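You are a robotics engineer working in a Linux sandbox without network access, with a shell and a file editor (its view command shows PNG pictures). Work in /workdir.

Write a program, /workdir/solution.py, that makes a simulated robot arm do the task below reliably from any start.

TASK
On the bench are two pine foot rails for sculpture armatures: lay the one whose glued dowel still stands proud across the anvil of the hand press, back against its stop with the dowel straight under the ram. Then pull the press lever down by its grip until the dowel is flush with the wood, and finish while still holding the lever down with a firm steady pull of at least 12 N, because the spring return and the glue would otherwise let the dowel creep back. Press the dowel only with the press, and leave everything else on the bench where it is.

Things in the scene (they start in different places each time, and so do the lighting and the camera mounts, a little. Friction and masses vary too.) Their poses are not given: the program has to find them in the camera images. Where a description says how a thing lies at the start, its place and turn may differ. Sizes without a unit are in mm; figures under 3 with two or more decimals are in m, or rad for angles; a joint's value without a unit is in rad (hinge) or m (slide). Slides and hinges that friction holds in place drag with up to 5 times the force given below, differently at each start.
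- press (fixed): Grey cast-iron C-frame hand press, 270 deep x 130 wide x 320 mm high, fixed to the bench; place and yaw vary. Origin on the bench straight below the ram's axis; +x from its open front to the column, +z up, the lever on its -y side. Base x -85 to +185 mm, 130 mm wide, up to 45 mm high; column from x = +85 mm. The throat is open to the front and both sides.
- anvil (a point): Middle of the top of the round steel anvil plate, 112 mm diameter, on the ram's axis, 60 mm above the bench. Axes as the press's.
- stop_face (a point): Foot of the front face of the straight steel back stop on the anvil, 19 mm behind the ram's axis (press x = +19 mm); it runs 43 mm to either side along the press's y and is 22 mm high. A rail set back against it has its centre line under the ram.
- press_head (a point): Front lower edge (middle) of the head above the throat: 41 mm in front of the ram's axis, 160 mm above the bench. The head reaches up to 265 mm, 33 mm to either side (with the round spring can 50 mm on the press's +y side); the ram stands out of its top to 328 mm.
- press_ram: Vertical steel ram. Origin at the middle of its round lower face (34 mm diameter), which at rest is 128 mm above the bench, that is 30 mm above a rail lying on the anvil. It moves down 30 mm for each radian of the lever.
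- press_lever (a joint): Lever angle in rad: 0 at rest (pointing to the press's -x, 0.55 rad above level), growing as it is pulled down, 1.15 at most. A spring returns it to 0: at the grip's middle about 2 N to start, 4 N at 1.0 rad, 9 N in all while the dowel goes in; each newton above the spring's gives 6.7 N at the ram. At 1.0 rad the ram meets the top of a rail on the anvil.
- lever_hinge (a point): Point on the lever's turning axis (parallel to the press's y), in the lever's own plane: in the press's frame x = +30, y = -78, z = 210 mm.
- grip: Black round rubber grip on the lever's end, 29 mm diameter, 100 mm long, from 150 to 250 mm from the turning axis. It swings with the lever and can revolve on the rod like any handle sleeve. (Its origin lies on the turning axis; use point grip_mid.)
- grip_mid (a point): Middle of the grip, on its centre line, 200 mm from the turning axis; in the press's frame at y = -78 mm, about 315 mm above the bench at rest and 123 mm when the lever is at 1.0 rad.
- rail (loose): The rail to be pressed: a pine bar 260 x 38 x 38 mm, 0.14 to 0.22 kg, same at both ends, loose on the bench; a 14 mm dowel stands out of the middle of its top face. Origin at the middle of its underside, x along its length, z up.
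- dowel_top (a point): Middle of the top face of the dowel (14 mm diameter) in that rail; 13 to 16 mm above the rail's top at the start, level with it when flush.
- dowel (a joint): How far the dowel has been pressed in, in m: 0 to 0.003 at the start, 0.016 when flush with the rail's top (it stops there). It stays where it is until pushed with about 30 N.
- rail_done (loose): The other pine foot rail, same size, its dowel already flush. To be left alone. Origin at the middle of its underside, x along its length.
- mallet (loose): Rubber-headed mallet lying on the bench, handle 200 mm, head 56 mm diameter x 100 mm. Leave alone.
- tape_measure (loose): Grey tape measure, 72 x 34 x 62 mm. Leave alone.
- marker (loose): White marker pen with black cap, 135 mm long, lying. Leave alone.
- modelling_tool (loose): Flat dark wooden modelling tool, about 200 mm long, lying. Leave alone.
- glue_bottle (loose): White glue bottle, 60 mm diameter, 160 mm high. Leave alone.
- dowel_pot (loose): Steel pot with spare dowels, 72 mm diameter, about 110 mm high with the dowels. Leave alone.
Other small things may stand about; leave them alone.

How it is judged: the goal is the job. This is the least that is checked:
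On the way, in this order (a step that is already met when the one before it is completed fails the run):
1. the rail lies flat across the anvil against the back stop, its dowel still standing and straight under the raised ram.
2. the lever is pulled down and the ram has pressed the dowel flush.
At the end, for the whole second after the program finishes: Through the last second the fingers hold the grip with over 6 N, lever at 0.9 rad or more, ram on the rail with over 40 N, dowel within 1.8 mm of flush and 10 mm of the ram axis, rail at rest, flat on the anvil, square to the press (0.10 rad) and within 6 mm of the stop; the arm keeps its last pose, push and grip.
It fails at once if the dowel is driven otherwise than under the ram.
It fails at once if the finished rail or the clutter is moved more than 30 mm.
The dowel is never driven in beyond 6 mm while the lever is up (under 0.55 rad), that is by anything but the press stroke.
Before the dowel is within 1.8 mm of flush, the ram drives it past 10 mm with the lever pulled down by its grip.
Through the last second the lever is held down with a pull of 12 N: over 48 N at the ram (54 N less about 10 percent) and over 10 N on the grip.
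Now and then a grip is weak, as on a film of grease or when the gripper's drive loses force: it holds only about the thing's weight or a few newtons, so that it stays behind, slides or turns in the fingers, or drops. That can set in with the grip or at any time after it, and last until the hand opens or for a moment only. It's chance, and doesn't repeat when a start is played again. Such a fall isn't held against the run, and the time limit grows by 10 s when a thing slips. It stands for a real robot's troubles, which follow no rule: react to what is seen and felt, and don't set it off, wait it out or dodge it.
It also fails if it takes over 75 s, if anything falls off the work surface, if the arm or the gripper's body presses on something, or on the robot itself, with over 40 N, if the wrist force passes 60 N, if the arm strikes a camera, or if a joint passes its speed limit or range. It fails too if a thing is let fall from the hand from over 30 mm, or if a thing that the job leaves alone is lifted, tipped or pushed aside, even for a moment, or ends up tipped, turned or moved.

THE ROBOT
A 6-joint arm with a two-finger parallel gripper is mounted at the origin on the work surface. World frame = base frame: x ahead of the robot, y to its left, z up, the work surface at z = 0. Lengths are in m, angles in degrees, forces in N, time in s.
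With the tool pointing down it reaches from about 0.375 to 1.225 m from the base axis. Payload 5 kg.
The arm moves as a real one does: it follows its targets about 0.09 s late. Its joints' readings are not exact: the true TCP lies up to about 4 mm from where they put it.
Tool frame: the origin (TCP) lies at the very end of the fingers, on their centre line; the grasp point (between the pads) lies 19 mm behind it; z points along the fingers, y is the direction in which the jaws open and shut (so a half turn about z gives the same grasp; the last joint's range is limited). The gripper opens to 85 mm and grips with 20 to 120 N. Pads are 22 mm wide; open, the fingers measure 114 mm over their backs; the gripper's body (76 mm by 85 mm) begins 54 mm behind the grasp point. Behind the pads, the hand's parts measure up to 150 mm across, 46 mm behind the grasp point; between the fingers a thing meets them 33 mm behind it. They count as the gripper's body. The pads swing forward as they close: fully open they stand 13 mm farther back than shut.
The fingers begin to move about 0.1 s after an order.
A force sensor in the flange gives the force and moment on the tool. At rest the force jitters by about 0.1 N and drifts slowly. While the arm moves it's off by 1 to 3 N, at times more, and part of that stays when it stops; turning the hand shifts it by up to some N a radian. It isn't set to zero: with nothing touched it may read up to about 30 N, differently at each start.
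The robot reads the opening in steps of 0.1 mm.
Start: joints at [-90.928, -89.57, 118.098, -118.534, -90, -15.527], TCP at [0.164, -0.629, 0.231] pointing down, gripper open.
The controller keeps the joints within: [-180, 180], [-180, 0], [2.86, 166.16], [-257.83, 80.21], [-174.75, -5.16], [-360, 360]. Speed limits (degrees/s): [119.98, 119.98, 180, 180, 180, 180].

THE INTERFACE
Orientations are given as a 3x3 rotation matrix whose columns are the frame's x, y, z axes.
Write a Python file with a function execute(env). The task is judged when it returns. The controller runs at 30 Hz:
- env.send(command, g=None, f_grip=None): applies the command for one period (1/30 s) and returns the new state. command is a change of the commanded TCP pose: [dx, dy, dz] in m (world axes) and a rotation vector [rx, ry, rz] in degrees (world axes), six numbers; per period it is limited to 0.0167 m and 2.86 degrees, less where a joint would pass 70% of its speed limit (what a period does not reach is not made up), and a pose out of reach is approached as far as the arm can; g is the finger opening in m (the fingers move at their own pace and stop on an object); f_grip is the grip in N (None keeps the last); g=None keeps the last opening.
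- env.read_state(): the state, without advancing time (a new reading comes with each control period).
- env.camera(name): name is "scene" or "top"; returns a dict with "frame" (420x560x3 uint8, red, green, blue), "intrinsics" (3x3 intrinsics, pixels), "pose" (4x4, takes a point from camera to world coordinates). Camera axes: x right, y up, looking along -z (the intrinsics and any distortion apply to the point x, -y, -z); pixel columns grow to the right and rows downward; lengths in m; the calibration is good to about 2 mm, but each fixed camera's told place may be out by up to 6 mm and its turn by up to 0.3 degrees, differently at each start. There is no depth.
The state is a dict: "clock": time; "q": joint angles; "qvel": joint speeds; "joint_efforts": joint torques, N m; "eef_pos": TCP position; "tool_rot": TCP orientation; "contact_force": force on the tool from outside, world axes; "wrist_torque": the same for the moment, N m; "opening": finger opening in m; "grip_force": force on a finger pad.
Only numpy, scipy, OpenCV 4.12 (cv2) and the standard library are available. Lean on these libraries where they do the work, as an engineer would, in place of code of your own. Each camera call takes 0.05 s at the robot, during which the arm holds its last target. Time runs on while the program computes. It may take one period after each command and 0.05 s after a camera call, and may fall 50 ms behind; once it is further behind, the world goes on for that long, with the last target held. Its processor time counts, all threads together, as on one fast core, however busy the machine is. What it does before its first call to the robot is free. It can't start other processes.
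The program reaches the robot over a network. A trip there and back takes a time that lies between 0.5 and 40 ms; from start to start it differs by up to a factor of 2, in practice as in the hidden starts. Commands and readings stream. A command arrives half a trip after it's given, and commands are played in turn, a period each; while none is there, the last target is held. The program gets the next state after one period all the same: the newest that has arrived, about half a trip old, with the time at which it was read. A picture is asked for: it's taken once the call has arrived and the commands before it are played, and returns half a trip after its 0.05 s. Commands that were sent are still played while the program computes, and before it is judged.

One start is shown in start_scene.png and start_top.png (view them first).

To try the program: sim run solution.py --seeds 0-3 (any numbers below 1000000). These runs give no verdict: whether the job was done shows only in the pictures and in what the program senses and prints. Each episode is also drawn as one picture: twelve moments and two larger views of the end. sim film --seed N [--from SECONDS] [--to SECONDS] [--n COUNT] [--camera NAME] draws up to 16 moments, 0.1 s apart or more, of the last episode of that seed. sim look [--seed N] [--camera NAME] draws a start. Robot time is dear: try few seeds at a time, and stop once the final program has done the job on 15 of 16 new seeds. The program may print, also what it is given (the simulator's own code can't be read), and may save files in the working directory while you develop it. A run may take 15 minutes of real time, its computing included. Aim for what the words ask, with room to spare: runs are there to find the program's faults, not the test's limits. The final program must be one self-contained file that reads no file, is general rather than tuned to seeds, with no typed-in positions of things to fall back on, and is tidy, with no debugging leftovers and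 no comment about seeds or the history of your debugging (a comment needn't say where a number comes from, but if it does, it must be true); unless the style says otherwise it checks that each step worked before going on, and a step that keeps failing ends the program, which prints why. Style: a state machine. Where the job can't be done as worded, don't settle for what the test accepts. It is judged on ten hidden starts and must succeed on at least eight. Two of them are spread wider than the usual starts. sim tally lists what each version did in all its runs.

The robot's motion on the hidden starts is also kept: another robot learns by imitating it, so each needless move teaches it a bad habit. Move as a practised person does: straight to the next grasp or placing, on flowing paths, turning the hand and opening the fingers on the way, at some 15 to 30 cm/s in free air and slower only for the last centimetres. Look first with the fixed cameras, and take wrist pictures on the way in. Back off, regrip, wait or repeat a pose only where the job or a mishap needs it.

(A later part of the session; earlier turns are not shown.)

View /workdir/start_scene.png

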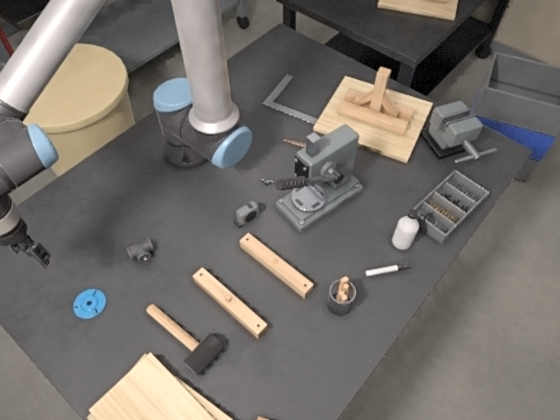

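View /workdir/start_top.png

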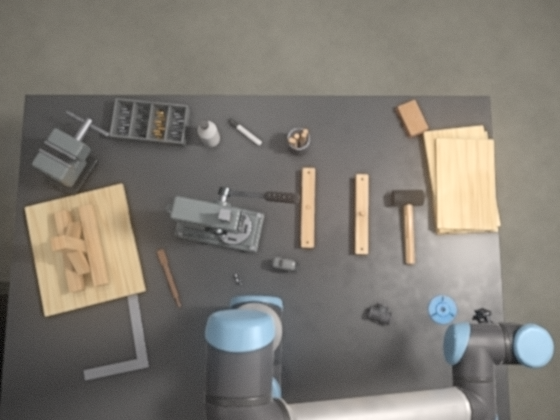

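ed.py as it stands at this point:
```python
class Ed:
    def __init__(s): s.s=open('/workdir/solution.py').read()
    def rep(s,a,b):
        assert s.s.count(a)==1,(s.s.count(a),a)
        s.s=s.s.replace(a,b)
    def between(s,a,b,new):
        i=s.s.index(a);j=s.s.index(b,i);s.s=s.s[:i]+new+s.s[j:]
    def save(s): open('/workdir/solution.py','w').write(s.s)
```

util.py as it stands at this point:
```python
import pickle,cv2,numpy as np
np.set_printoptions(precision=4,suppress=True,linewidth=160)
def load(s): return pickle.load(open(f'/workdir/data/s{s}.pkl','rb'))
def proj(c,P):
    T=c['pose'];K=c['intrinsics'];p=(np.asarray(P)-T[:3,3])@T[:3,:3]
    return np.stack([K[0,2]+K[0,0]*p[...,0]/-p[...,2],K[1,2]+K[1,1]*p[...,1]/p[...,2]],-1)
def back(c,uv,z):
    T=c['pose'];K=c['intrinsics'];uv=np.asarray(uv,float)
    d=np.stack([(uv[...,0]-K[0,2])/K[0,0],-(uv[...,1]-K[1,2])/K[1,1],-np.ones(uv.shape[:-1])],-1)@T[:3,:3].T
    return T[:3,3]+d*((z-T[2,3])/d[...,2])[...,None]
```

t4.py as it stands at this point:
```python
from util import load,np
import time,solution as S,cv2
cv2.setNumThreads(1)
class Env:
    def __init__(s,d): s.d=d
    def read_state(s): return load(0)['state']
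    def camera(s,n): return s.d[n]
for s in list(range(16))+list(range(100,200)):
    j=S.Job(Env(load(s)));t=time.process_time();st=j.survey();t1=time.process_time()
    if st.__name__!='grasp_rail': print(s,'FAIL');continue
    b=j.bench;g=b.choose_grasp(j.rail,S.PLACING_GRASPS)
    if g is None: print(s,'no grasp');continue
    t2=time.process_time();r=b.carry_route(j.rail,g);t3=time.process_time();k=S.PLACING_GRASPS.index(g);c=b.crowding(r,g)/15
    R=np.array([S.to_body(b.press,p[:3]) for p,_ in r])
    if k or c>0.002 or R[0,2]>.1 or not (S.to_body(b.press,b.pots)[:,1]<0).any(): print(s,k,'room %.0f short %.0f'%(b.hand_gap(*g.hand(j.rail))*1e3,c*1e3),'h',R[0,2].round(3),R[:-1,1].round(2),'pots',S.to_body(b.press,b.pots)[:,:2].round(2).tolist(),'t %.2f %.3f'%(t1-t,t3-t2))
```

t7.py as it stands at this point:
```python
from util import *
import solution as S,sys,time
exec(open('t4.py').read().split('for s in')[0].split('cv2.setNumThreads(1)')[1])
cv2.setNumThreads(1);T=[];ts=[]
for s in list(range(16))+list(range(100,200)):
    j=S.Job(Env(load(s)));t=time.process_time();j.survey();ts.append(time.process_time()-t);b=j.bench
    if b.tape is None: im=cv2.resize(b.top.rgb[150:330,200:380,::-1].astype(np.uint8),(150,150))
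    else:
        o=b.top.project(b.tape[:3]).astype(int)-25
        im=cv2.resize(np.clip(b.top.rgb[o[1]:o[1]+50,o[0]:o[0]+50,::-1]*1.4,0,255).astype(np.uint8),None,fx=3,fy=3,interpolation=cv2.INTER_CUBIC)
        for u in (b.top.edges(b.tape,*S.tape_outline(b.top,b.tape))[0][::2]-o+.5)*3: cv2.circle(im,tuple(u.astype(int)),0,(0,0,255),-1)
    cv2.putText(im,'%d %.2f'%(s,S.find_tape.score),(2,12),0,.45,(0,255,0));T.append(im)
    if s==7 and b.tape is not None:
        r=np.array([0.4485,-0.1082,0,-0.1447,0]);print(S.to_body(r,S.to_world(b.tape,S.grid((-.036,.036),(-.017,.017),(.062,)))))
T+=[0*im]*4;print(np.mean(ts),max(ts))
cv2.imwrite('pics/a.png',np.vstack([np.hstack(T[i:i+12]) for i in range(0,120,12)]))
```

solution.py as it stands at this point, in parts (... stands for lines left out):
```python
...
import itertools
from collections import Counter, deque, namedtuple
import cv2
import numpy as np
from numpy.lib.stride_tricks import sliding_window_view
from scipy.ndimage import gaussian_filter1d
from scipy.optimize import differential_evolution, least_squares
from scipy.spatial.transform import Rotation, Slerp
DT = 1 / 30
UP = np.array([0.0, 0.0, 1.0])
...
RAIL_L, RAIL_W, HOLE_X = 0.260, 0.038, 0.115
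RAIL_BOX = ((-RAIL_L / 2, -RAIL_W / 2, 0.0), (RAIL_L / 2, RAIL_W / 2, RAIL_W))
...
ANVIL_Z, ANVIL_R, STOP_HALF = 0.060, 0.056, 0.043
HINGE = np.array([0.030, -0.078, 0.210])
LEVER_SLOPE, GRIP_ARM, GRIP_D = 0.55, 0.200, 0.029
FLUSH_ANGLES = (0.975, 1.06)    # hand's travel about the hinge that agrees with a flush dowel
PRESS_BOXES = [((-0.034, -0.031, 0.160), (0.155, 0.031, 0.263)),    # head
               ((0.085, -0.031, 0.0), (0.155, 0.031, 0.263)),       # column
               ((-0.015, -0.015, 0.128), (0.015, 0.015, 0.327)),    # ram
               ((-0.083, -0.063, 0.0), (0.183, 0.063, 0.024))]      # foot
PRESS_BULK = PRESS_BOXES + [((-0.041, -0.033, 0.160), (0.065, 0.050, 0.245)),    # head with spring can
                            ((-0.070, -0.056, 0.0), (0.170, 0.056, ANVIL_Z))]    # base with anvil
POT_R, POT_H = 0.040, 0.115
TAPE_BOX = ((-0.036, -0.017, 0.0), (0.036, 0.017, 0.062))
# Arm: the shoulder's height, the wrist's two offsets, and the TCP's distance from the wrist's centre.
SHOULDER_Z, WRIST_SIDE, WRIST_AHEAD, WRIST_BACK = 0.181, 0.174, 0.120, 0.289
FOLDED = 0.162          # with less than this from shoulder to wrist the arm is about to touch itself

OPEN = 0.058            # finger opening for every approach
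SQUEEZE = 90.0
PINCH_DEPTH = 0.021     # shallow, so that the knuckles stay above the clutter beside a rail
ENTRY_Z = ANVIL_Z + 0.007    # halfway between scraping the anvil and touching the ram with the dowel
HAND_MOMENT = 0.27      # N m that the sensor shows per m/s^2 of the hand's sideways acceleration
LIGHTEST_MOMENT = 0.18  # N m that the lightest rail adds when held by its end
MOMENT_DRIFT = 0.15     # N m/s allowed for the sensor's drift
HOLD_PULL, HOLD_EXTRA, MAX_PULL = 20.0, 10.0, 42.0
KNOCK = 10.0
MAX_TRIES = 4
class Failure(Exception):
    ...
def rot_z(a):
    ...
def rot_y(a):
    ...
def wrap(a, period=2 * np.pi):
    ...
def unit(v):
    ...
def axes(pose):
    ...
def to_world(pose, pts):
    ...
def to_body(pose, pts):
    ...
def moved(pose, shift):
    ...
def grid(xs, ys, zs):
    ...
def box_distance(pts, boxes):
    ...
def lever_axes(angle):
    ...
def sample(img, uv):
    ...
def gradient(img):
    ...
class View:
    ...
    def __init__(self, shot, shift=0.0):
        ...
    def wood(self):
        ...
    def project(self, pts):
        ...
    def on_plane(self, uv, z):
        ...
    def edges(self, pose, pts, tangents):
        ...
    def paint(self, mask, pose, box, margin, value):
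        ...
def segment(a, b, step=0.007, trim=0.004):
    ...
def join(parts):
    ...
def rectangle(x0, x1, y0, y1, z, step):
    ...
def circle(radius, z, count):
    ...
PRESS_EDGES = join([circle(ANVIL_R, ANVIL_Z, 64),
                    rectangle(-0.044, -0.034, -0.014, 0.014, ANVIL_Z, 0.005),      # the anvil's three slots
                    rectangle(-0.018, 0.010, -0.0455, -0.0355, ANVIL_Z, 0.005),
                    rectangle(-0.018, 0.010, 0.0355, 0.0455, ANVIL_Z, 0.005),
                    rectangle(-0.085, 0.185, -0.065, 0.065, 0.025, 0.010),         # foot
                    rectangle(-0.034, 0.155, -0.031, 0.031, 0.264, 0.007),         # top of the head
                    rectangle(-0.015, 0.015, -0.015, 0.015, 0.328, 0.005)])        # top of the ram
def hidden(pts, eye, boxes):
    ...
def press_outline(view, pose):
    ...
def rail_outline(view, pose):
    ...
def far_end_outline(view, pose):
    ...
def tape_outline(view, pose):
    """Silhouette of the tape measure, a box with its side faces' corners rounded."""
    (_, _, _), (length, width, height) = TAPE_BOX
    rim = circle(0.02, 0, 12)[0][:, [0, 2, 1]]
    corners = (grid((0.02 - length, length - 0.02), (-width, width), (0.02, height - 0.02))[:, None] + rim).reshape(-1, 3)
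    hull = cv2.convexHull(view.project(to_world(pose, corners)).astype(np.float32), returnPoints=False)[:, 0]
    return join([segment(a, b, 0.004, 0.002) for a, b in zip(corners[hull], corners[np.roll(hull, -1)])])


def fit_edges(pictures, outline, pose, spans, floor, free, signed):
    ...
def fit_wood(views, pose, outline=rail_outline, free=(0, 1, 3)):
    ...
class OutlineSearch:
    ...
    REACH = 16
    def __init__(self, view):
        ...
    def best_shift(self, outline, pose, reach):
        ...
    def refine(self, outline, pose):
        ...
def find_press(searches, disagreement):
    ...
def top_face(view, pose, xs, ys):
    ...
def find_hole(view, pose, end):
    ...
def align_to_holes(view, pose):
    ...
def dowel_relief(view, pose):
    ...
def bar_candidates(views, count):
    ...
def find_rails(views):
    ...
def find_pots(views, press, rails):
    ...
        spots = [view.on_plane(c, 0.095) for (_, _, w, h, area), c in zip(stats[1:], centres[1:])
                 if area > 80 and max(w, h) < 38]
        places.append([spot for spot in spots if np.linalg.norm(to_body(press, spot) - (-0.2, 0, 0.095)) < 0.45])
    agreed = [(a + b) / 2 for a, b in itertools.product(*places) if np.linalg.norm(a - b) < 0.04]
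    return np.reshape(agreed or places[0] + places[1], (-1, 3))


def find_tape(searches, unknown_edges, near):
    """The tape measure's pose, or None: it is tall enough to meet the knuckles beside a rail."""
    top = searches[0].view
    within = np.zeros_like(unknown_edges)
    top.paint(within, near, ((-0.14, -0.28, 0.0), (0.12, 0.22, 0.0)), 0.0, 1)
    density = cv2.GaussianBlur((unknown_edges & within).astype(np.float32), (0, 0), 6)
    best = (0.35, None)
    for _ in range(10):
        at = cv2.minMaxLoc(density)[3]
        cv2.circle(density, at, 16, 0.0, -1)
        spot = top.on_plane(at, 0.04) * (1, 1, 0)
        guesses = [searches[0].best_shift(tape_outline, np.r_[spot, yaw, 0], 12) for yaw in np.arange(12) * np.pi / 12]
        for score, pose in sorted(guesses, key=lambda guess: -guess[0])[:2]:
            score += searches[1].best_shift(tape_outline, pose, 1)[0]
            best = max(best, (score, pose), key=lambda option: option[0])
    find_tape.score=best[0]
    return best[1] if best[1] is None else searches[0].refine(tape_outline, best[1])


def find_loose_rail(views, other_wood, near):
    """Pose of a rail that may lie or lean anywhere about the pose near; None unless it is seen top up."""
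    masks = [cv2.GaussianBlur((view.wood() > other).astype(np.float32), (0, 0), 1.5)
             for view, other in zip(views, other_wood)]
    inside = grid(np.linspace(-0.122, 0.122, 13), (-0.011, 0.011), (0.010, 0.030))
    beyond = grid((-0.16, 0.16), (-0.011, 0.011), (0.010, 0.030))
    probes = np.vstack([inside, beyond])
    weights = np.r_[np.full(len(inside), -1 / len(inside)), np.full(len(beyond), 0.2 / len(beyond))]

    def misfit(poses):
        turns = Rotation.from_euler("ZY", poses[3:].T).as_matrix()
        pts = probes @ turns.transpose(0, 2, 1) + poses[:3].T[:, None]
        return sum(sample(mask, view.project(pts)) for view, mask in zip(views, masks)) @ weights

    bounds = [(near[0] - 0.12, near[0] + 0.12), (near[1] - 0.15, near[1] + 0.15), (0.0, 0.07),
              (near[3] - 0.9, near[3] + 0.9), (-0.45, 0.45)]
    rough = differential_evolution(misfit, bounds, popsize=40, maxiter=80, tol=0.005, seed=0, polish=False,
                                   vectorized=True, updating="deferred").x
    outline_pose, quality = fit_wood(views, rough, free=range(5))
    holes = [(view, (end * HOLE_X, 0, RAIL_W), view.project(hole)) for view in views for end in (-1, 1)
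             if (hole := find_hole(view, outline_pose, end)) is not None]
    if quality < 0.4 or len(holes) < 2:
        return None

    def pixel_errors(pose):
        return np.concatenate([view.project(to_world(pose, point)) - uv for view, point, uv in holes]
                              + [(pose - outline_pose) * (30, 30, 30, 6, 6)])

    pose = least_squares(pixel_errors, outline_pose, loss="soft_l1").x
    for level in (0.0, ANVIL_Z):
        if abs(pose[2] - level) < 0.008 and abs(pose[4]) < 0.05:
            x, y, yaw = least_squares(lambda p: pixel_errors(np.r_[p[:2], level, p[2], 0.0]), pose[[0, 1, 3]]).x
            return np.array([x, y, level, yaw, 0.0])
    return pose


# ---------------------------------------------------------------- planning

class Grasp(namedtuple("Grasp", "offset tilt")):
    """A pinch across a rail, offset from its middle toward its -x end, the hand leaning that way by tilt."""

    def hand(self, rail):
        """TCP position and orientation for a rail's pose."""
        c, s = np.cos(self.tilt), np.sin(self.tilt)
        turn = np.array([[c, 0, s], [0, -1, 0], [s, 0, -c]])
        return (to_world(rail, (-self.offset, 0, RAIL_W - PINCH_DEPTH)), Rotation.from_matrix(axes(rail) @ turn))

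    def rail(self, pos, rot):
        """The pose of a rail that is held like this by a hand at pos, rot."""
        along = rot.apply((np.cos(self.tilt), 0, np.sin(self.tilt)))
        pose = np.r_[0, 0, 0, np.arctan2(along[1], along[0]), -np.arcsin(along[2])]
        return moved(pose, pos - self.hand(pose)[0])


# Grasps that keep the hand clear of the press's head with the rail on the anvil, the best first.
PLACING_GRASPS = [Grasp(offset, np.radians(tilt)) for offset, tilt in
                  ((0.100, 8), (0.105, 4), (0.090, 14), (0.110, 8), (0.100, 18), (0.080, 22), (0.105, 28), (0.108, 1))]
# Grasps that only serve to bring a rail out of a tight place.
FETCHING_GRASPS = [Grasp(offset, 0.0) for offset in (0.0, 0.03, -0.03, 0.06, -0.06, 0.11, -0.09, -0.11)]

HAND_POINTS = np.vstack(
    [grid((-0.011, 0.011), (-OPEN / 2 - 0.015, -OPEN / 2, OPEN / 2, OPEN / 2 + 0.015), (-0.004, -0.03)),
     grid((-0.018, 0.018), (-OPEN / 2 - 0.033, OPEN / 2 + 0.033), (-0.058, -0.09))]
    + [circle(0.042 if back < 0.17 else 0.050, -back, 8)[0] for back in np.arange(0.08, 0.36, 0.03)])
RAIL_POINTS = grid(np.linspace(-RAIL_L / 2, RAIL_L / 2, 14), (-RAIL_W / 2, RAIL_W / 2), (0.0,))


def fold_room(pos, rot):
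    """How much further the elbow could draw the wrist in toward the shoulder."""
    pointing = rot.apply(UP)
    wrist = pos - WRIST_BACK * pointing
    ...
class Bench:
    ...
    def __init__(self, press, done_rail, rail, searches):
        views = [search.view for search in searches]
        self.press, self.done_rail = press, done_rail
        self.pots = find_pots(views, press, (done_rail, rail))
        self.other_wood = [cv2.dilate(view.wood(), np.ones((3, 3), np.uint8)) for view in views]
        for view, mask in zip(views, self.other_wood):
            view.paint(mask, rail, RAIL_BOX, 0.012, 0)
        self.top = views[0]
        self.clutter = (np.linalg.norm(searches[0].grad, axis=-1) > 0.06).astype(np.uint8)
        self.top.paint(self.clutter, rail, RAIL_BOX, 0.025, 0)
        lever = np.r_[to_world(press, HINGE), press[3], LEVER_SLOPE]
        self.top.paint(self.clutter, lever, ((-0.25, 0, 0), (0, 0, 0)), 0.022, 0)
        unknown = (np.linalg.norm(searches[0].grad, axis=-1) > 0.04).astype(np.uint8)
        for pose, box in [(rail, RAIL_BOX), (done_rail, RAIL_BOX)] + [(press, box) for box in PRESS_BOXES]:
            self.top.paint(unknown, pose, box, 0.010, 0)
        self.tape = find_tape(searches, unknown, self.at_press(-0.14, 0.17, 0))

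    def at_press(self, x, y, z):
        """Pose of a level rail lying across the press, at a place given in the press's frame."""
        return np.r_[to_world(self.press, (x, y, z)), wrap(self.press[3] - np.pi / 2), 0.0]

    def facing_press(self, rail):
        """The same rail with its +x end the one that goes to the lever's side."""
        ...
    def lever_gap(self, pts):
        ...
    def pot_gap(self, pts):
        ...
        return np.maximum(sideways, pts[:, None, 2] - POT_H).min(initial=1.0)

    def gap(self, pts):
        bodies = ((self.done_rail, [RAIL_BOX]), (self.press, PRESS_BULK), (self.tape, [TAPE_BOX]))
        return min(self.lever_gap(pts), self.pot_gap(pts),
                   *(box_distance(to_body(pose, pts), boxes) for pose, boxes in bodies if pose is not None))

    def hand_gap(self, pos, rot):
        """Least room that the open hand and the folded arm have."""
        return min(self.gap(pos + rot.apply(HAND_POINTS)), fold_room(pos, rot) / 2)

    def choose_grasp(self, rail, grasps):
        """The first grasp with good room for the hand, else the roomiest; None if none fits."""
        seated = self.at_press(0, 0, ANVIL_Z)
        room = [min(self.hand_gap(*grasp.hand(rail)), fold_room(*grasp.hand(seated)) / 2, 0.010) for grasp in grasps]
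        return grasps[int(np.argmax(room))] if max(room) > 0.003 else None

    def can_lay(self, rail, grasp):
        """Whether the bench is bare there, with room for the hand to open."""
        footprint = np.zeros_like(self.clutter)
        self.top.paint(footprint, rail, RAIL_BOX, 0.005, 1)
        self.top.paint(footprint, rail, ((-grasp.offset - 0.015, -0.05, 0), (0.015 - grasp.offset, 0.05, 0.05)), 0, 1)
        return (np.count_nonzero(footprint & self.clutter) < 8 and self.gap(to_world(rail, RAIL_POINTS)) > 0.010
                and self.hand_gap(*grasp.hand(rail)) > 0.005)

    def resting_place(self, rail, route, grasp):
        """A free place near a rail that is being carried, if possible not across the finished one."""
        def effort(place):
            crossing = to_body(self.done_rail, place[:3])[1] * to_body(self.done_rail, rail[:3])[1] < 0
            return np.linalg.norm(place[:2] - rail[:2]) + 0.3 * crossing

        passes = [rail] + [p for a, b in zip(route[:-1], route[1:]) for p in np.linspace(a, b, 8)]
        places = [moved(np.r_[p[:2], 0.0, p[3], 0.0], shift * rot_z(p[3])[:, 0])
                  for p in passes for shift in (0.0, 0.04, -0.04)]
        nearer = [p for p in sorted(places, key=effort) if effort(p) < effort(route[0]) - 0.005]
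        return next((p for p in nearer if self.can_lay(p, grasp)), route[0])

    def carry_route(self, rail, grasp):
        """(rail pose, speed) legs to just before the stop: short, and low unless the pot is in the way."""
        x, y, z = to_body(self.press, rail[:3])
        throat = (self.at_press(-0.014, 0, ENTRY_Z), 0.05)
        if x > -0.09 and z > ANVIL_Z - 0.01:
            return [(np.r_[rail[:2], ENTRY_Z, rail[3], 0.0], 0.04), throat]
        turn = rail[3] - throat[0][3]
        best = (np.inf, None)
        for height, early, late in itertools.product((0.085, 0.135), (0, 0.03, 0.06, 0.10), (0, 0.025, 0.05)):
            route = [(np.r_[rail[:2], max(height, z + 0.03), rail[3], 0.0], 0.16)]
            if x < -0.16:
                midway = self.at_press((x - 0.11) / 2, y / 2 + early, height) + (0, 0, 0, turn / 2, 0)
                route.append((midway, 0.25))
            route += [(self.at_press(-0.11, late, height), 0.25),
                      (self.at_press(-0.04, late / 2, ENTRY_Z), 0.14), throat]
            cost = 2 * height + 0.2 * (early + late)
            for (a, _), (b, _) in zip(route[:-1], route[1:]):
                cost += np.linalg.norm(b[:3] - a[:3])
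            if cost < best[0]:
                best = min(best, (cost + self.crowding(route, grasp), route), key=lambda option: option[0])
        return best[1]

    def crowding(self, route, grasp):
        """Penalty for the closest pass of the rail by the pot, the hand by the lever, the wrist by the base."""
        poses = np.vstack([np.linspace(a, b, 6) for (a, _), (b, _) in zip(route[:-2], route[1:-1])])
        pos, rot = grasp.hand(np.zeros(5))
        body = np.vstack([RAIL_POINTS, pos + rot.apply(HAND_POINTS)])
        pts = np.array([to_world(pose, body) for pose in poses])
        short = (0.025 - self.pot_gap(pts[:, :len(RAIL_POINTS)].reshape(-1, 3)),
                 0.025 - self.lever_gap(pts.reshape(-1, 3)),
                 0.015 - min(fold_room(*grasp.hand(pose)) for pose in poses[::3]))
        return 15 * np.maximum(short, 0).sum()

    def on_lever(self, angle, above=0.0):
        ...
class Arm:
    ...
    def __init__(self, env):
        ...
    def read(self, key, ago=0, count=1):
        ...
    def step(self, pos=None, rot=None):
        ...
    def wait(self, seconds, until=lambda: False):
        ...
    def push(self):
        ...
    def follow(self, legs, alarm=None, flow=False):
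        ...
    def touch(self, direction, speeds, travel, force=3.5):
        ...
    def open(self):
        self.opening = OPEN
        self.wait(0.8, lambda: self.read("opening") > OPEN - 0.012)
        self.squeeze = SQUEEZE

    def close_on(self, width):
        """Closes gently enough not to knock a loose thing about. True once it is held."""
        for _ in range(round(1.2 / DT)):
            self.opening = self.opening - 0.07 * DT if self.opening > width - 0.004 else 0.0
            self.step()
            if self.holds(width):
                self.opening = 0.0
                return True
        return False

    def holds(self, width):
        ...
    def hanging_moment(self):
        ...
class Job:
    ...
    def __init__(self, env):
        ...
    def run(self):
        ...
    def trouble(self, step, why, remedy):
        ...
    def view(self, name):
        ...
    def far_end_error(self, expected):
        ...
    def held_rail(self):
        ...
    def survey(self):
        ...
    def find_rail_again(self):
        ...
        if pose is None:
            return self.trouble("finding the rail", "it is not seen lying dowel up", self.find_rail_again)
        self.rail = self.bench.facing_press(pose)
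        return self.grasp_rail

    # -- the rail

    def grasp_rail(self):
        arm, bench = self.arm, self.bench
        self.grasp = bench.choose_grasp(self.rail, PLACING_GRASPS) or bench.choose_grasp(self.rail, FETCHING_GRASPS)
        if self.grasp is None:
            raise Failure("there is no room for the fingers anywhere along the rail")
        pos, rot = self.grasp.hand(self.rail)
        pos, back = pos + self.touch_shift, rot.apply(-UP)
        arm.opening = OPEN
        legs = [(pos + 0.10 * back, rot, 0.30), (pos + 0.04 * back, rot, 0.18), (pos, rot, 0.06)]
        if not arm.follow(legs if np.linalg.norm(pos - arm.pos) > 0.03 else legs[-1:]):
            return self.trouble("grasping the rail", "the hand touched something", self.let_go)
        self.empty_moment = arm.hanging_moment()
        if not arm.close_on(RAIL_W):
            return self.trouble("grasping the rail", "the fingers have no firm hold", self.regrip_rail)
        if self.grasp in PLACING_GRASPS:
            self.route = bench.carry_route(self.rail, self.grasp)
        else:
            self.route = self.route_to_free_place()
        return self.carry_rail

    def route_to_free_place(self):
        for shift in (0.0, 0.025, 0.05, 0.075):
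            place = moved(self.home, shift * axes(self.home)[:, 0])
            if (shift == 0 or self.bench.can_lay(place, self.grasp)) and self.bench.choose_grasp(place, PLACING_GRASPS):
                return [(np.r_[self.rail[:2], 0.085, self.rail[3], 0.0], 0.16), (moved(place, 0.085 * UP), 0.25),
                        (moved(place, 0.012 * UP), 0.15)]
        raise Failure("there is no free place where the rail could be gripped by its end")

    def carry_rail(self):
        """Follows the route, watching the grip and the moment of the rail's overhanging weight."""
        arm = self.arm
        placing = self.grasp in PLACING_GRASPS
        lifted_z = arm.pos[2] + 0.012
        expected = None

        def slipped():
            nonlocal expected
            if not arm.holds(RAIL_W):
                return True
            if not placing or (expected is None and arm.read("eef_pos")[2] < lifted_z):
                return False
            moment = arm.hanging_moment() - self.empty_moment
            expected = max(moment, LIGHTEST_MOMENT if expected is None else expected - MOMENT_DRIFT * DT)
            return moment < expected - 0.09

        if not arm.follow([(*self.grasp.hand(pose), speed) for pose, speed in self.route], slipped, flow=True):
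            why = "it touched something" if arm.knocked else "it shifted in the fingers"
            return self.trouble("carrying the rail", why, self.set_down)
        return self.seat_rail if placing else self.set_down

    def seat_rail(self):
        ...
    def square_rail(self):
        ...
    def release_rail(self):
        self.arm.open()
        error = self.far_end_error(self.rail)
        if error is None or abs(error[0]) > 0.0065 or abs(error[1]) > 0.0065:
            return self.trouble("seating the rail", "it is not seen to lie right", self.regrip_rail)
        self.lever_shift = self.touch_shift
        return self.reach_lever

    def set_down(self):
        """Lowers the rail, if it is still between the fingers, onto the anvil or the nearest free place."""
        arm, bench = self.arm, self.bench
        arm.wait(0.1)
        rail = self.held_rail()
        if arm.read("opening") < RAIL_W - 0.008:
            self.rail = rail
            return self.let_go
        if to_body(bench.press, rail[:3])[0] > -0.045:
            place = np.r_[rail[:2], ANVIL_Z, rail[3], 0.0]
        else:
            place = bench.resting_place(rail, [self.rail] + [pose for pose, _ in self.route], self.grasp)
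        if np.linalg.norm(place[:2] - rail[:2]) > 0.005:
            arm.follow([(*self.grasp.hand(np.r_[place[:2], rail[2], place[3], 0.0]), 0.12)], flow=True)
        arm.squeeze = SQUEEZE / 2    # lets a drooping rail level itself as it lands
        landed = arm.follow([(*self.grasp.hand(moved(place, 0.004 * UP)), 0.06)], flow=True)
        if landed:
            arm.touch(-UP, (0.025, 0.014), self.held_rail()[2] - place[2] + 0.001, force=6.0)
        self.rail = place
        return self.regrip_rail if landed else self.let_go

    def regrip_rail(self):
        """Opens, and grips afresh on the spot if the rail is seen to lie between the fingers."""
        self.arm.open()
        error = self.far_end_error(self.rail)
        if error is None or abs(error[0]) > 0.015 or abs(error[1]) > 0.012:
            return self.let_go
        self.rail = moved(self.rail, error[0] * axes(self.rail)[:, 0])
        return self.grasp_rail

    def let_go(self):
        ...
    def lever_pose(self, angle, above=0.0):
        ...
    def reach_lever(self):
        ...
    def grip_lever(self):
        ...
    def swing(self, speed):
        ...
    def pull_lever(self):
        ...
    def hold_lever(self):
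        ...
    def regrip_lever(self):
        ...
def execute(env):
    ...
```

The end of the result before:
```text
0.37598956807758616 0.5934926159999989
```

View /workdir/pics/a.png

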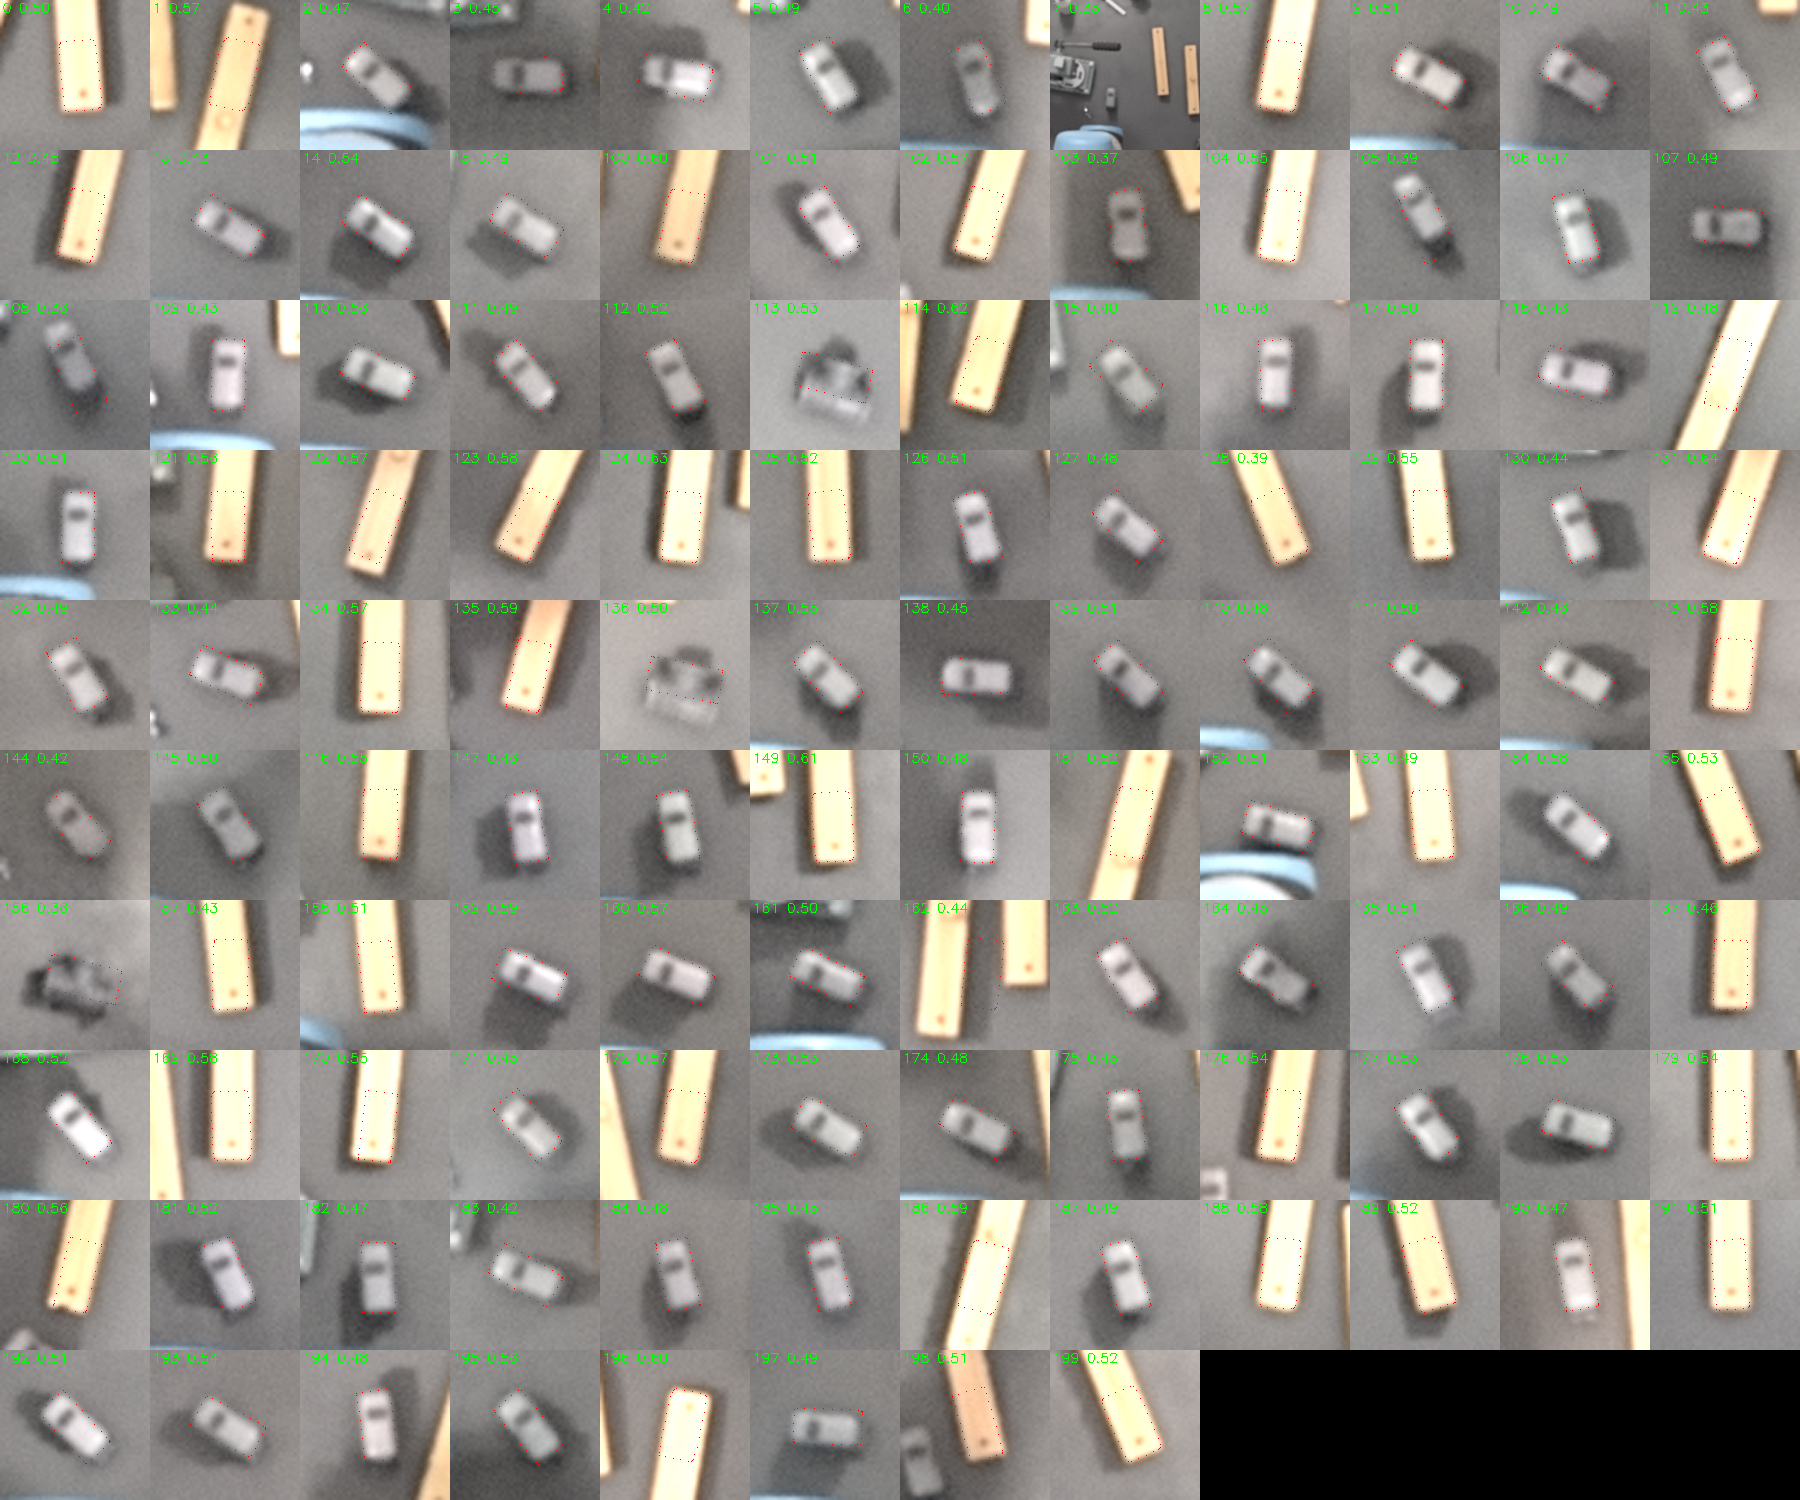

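```bash
cd /workdir; python3 - <<'E'
from ed import Ed
e=Ed()
e.between("def find_tape","def find_loose_rail",'''def find_tape_like(searches, clutter, rails, near):
    """Poses of things about the pose near that are shaped like the tape measure, which is tall enough to
    meet the knuckles beside a rail."""
    top = searches[0].view
    within = np.zeros_like(clutter)
    top.paint(within, near, ((-0.14, -0.28, 0.0), (0.12, 0.22, 0.0)), 0.0, 1)
    for rail in rails:
        top.paint(within, rail, RAIL_BOX, 0.02, 0)
    density = cv2.GaussianBlur((clutter & within).astype(np.float32), (0, 0), 6)
    options = []
    for _ in range(10):
        at = cv2.minMaxLoc(density)[3]
        cv2.circle(density, at, 16, 0.0, -1)
        spot = top.on_plane(at, 0.04) * (1, 1, 0)
        guesses = [searches[0].best_shift(tape_outline, np.r_[spot, yaw, 0], 10) for yaw in np.arange(12) * np.pi / 12]
        for score, pose in sorted(guesses, key=lambda guess: -guess[0])[:3]:
            if all(box_distance(to_body(rail, pose[None, :3]), [RAIL_BOX]) > 0.035 for rail in rails):
                options.append((score + searches[1].best_shift(tape_outline, pose, 2)[0], pose))
    found = []
    for score, pose in sorted(options, key=lambda option: -option[0]):
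        if score > 0.33 and len(found) < 2 and all(np.linalg.norm((pose - other)[:2]) > 0.08 for other in found):
            found.append(searches[0].refine(tape_outline, pose))
    return found


''')
e.between("        unknown = (np.linalg","    def at_press",'''        unknown = self.clutter.copy()
        for box in PRESS_BOXES:
            self.top.paint(unknown, press, box, 0.010, 0)
        self.solids = [(done_rail, [RAIL_BOX]), (press, PRESS_BULK)] + [
            (pose, [TAPE_BOX])
            for pose in find_tape_like(searches, unknown, (rail, done_rail), self.at_press(-0.14, 0.17, 0))]

''')
e.rep("axis=-1) > 0.06)","axis=-1) > 0.05)")
e.between("        bodies = (","    def hand_gap",'''        return min(self.lever_gap(pts), self.pot_gap(pts),
                   *(box_distance(to_body(pose, pts), boxes) for pose, boxes in self.solids))

''')
e.rep('''    (_, _, _), (length, width, height) = TAPE_BOX
    rim = circle(0.02, 0, 12)[0][:, [0, 2, 1]]
    corners = (grid((0.02 - length, length - 0.02), (-width, width), (0.02, height - 0.02))[:, None] + rim).reshape(-1, 3)
''','''    (x, y, z), r = TAPE_BOX[1], 0.02
    rim = circle(r, 0, 12)[0][:, [0, 2, 1]]
    corners = (grid((r - x, x - r), (-y, y), (r, z - r))[:, None] + rim).reshape(-1, 3)
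''')
# grasps carry their opening
e.rep('"offset tilt"','"offset tilt opening"')
e.between("# Grasps that keep the hand","RAIL_POINTS =",'''RAIL_OPENINGS = (0.066, 0.061, 0.056)
# Grasps that keep the hand clear of the press's head with the rail on the anvil, the best first.
PLACING_GRASPS = [Grasp(offset, np.radians(tilt), opening)
                  for offset, tilt in ((0.100, 8), (0.105, 4), (0.090, 14), (0.110, 8), (0.100, 18), (0.080, 22),
                                       (0.105, 28), (0.108, 1)) for opening in RAIL_OPENINGS]
# Grasps that only serve to bring a rail out of a tight place.
FETCHING_GRASPS = [Grasp(offset, 0.0, opening)
                   for offset in (0.0, 0.03, -0.03, 0.06, -0.06, -0.09, 0.11, -0.11) for opening in RAIL_OPENINGS]


def hand_points(opening):
    """Points on the fingers, the knuckles, the gripper's body and the wrist, in the tool's frame."""
    fingers = [grid((-thick, 0, thick), (-opening / 2 - out, opening / 2 + out), (-back,))
               for back, out, thick in ((0.004, 0.0, 0.011), (0.004, 0.015, 0.011), (0.020, 0.015, 0.011),
                                        (0.035, 0.019, 0.014), (0.043, 0.027, 0.018), (0.055, 0.033, 0.018),
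                                        (0.090, 0.033, 0.018))]
    return np.vstack(fingers + [circle(0.042 if back < 0.17 else 0.050, -back, 8)[0]
                                for back in np.arange(0.08, 0.36, 0.03)])


''')
e.between("    def hand_gap","    def can_lay",'''    def room(self, rail, grasp):
        """Least room that the open hand and the folded arm have for a grasp."""
        pos, rot = grasp.hand(rail)
        return min(self.gap(pos + rot.apply(hand_points(grasp.opening))), (grasp.opening - RAIL_W) / 2,
                   fold_room(pos, rot), fold_room(*grasp.hand(self.at_press(0, 0, ANVIL_Z))))

    def choose_grasp(self, rail, grasps, least):
        """The first grasp with ample room, else the roomiest; None if that has less than least."""
        rooms = []
        for grasp in grasps:
            rooms.append(self.room(rail, grasp))
            if rooms[-1] > (0.0135 if grasp.opening == RAIL_OPENINGS[0] else 0.011):
                return grasp
        return grasps[int(np.argmax(rooms))] if max(rooms) > least else None

''')
e.rep("self.hand_gap(*grasp.hand(rail)) > 0.005","self.room(rail, grasp) > 0.004")
e.rep("rot.apply(HAND_POINTS)])","rot.apply(hand_points(RAIL_W))])")
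e.between("        passes = [rail]","        nearer = ",'''        passes = [rail] + [p for a, b in zip(route[:-1], route[1:]) for p in np.linspace(a, b, 8)]
        places = [np.r_[p[:2], 0.0, p[3], 0.0] for p in passes]
''')
e.rep('''    def carry_route''','''    def fetch_route(self, rail, home, grasp):
        """Legs that bring a rail to a free place by its first one, where its end can be gripped; or None."""
        for shift in sorted(grid((0, 0.025, 0.05, 0.075, 0.1), (0, -0.03, 0.03), (0,)), key=np.linalg.norm):
            place = moved(home, axes(home) @ shift)
            if (not shift.any() or self.can_lay(place, grasp)) and self.choose_grasp(place, PLACING_GRASPS, 0.008):
                return [(np.r_[rail[:2], 0.075, rail[3], 0.0], 0.16), (moved(place, 0.075 * UP), 0.25),
                        (moved(place, 0.004 * UP), 0.10)]
        return None

    def plan_pick(self, rail, home):
        """The grasp and the route: to the press if there is room for that grasp, else out of the tight place."""
        grasp = self.choose_grasp(rail, PLACING_GRASPS, 0.006)
        if grasp is None:
            fetch = self.choose_grasp(rail, FETCHING_GRASPS, 0.004)
            route = fetch and self.fetch_route(rail, home, fetch)
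            if route:
                return fetch, route
            grasp = self.choose_grasp(rail, PLACING_GRASPS, 0.001)
        if grasp is None:
            raise Failure("there is no room for the fingers anywhere along the rail")
        return grasp, self.carry_route(rail, grasp)

    def carry_route''')
e.between("    def grasp_rail","    def carry_rail",'''    def grasp_rail(self):
        arm = self.arm
        self.grasp, self.route = self.bench.plan_pick(self.rail, self.home)
        pos, rot = self.grasp.hand(self.rail)
        pos, back = pos + self.touch_shift, rot.apply(-UP)
        legs = [(pos + 0.10 * back, rot, 0.30), (pos + 0.04 * back, rot, 0.18), (pos, rot, 0.06)]
        if np.linalg.norm(pos - arm.pos) > 0.03:
            arm.opening = self.grasp.opening
        else:
            legs = legs[-1:]
        if not arm.follow(legs):
            return self.trouble("grasping the rail", "the hand touched something", self.let_go)
        self.empty_moment = arm.hanging_moment()
        if not arm.close_on(RAIL_W):
            return self.trouble("grasping the rail", "the fingers have no firm hold", self.regrip_rail)
        return self.carry_rail

''')
e.rep('''        return self.seat_rail if placing else self.set_down
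''','''        if placing:
            return self.seat_rail
        arm.touch(-UP, (0.025, 0.014), 0.010)
        self.rail = self.route[-1][0] * (1, 1, 0, 1, 1)
        return self.regrip_rail
''')
e.between("    def set_down","    def regrip_rail",'''    def set_down(self):
        """Lowers the rail, while it is still between the fingers, onto the anvil or the nearest free place."""
        arm, bench = self.arm, self.bench

        def gone():
            return not -0.005 < arm.read("opening") - RAIL_W < 0.005

        arm.wait(0.15, gone)
        rail = self.held_rail()
        if to_body(bench.press, rail[:3])[0] > -0.045:
            place = np.r_[rail[:2], ANVIL_Z, rail[3], 0.0]
        else:
            place = bench.resting_place(rail, [self.rail] + [pose for pose, _ in self.route], self.grasp)
        across = (*self.grasp.hand(np.r_[place[:2], rail[2], place[3], 0.0]), 0.15)
        down = (*self.grasp.hand(moved(place, min(0.004, rail[2] - place[2]) * UP)), 0.045)
        landed = not gone() and (np.linalg.norm(place[:2] - rail[:2]) < 0.005 or arm.follow([across], gone, flow=True))
        arm.squeeze = SQUEEZE / 2    # lets a drooping rail level itself as it lands
        if not (landed and arm.follow([down], gone, flow=True)):
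            self.rail = self.held_rail()
            return self.let_go
        arm.touch(-UP, (0.025, 0.014), self.held_rail()[2] - place[2] + 0.001, force=6.0)
        self.rail = place
        return self.regrip_rail

''')
e.rep("self.opening - 0.07 * DT","self.opening - 0.08 * DT")
e.rep("OPEN = 0.058            # finger opening for every approach","OPEN = 0.056            # finger opening for letting go and for nearing the lever")
e.rep("OPEN - 0.012","OPEN - 0.010")
e.save()
E
cat > t7.py <<'E'
from util import *
import solution as S,sys,time
exec(open('t4.py').read().split('for s in')[0].split('cv2.setNumThreads(1)')[1])
cv2.setNumThreads(1);T=[];ts=[]
for s in list(range(16))+list(range(100,200)):
    j=S.Job(Env(load(s)));t=time.process_time();j.survey();b=j.bench;g,r=b.plan_pick(j.rail,j.home);ts.append(time.process_time()-t)
    if g!=S.PLACING_GRASPS[0]: print(s,np.round(g,3),round(b.room(j.rail,g)*1e3,1),g in S.PLACING_GRASPS)
    f=b.top.rgb[...,::-1].clip(0,255).astype(np.uint8).copy()
    for p,_ in b.solids[2:]:
        for u in b.top.edges(p,*S.tape_outline(b.top,p))[0]: f[int(u[1]+.5),int(u[0]+.5)]=(0,0,255)
    im=f[190:340,225:375].copy();cv2.putText(im,'%d'%s,(2,12),0,.45,(0,255,0));T.append(im)
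    if s==7:
        r=np.array([0.4485,-0.1082,0,-0.1447,0]);print('drop',b.room(r,S.Grasp(.1,.14,.058)),b.plan_pick(r,j.home))
T+=[0*im]*4;print(np.mean(ts),max(ts))
cv2.imwrite('pics/a.png',np.vstack([np.hstack(T[i:i+12]) for i in range(0,120,12)]))
E
python3 t7.py
```

View /workdir/pics/a.png

```text
6 [0.1   0.14  0.061] 11.5 True
drop 0.010000000000000002 (Grasp(offset=0.1, tilt=np.float64(0.13962634015954636), opening=0.066), [(array([ 0.4485, -0.1082,  0.085 , -0.1447,  0.    ]), 0.16), (array([ 0.4471, -0.0427,  0.085 , -0.1491,  0.    ]), 0.25), (array([ 0.4457,  0.0228,  0.085 , -0.1536,  0.    ]), 0.25), (array([ 0.4564,  0.092 ,  0.067 , -0.1536,  0.    ]), 0.14), (array([ 0.4604,  0.1177,  0.067 , -0.1536,  0.    ]), 0.05)])
13 [0.09  0.244 0.061] 11.5 True
14 [0.1   0.14  0.061] 11.5 True
103 [0.1   0.14  0.056] 6.2 True
108 [0.1   0.14  0.061] 11.5 True
109 [0.    0.    0.066] 14.0 False
110 [0.105 0.07  0.061] 11.5 True
119 [0.    0.    0.066] 14.0 False
123 [0.1   0.14  0.056] 9.0 True
139 [0.1   0.14  0.061] 11.5 True
148 [0.1   0.14  0.061] 11.5 True
174 [0.1   0.14  0.061] 11.5 True
177 [0.1   0.14  0.061] 11.5 True
184 [0.09  0.244 0.061] 9.4 True
194 [0.11  0.14  0.061] 11.5 True
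198 [0.    0.    0.066] 14.0 False
0.3653100688706897 0.5584183400000029
```

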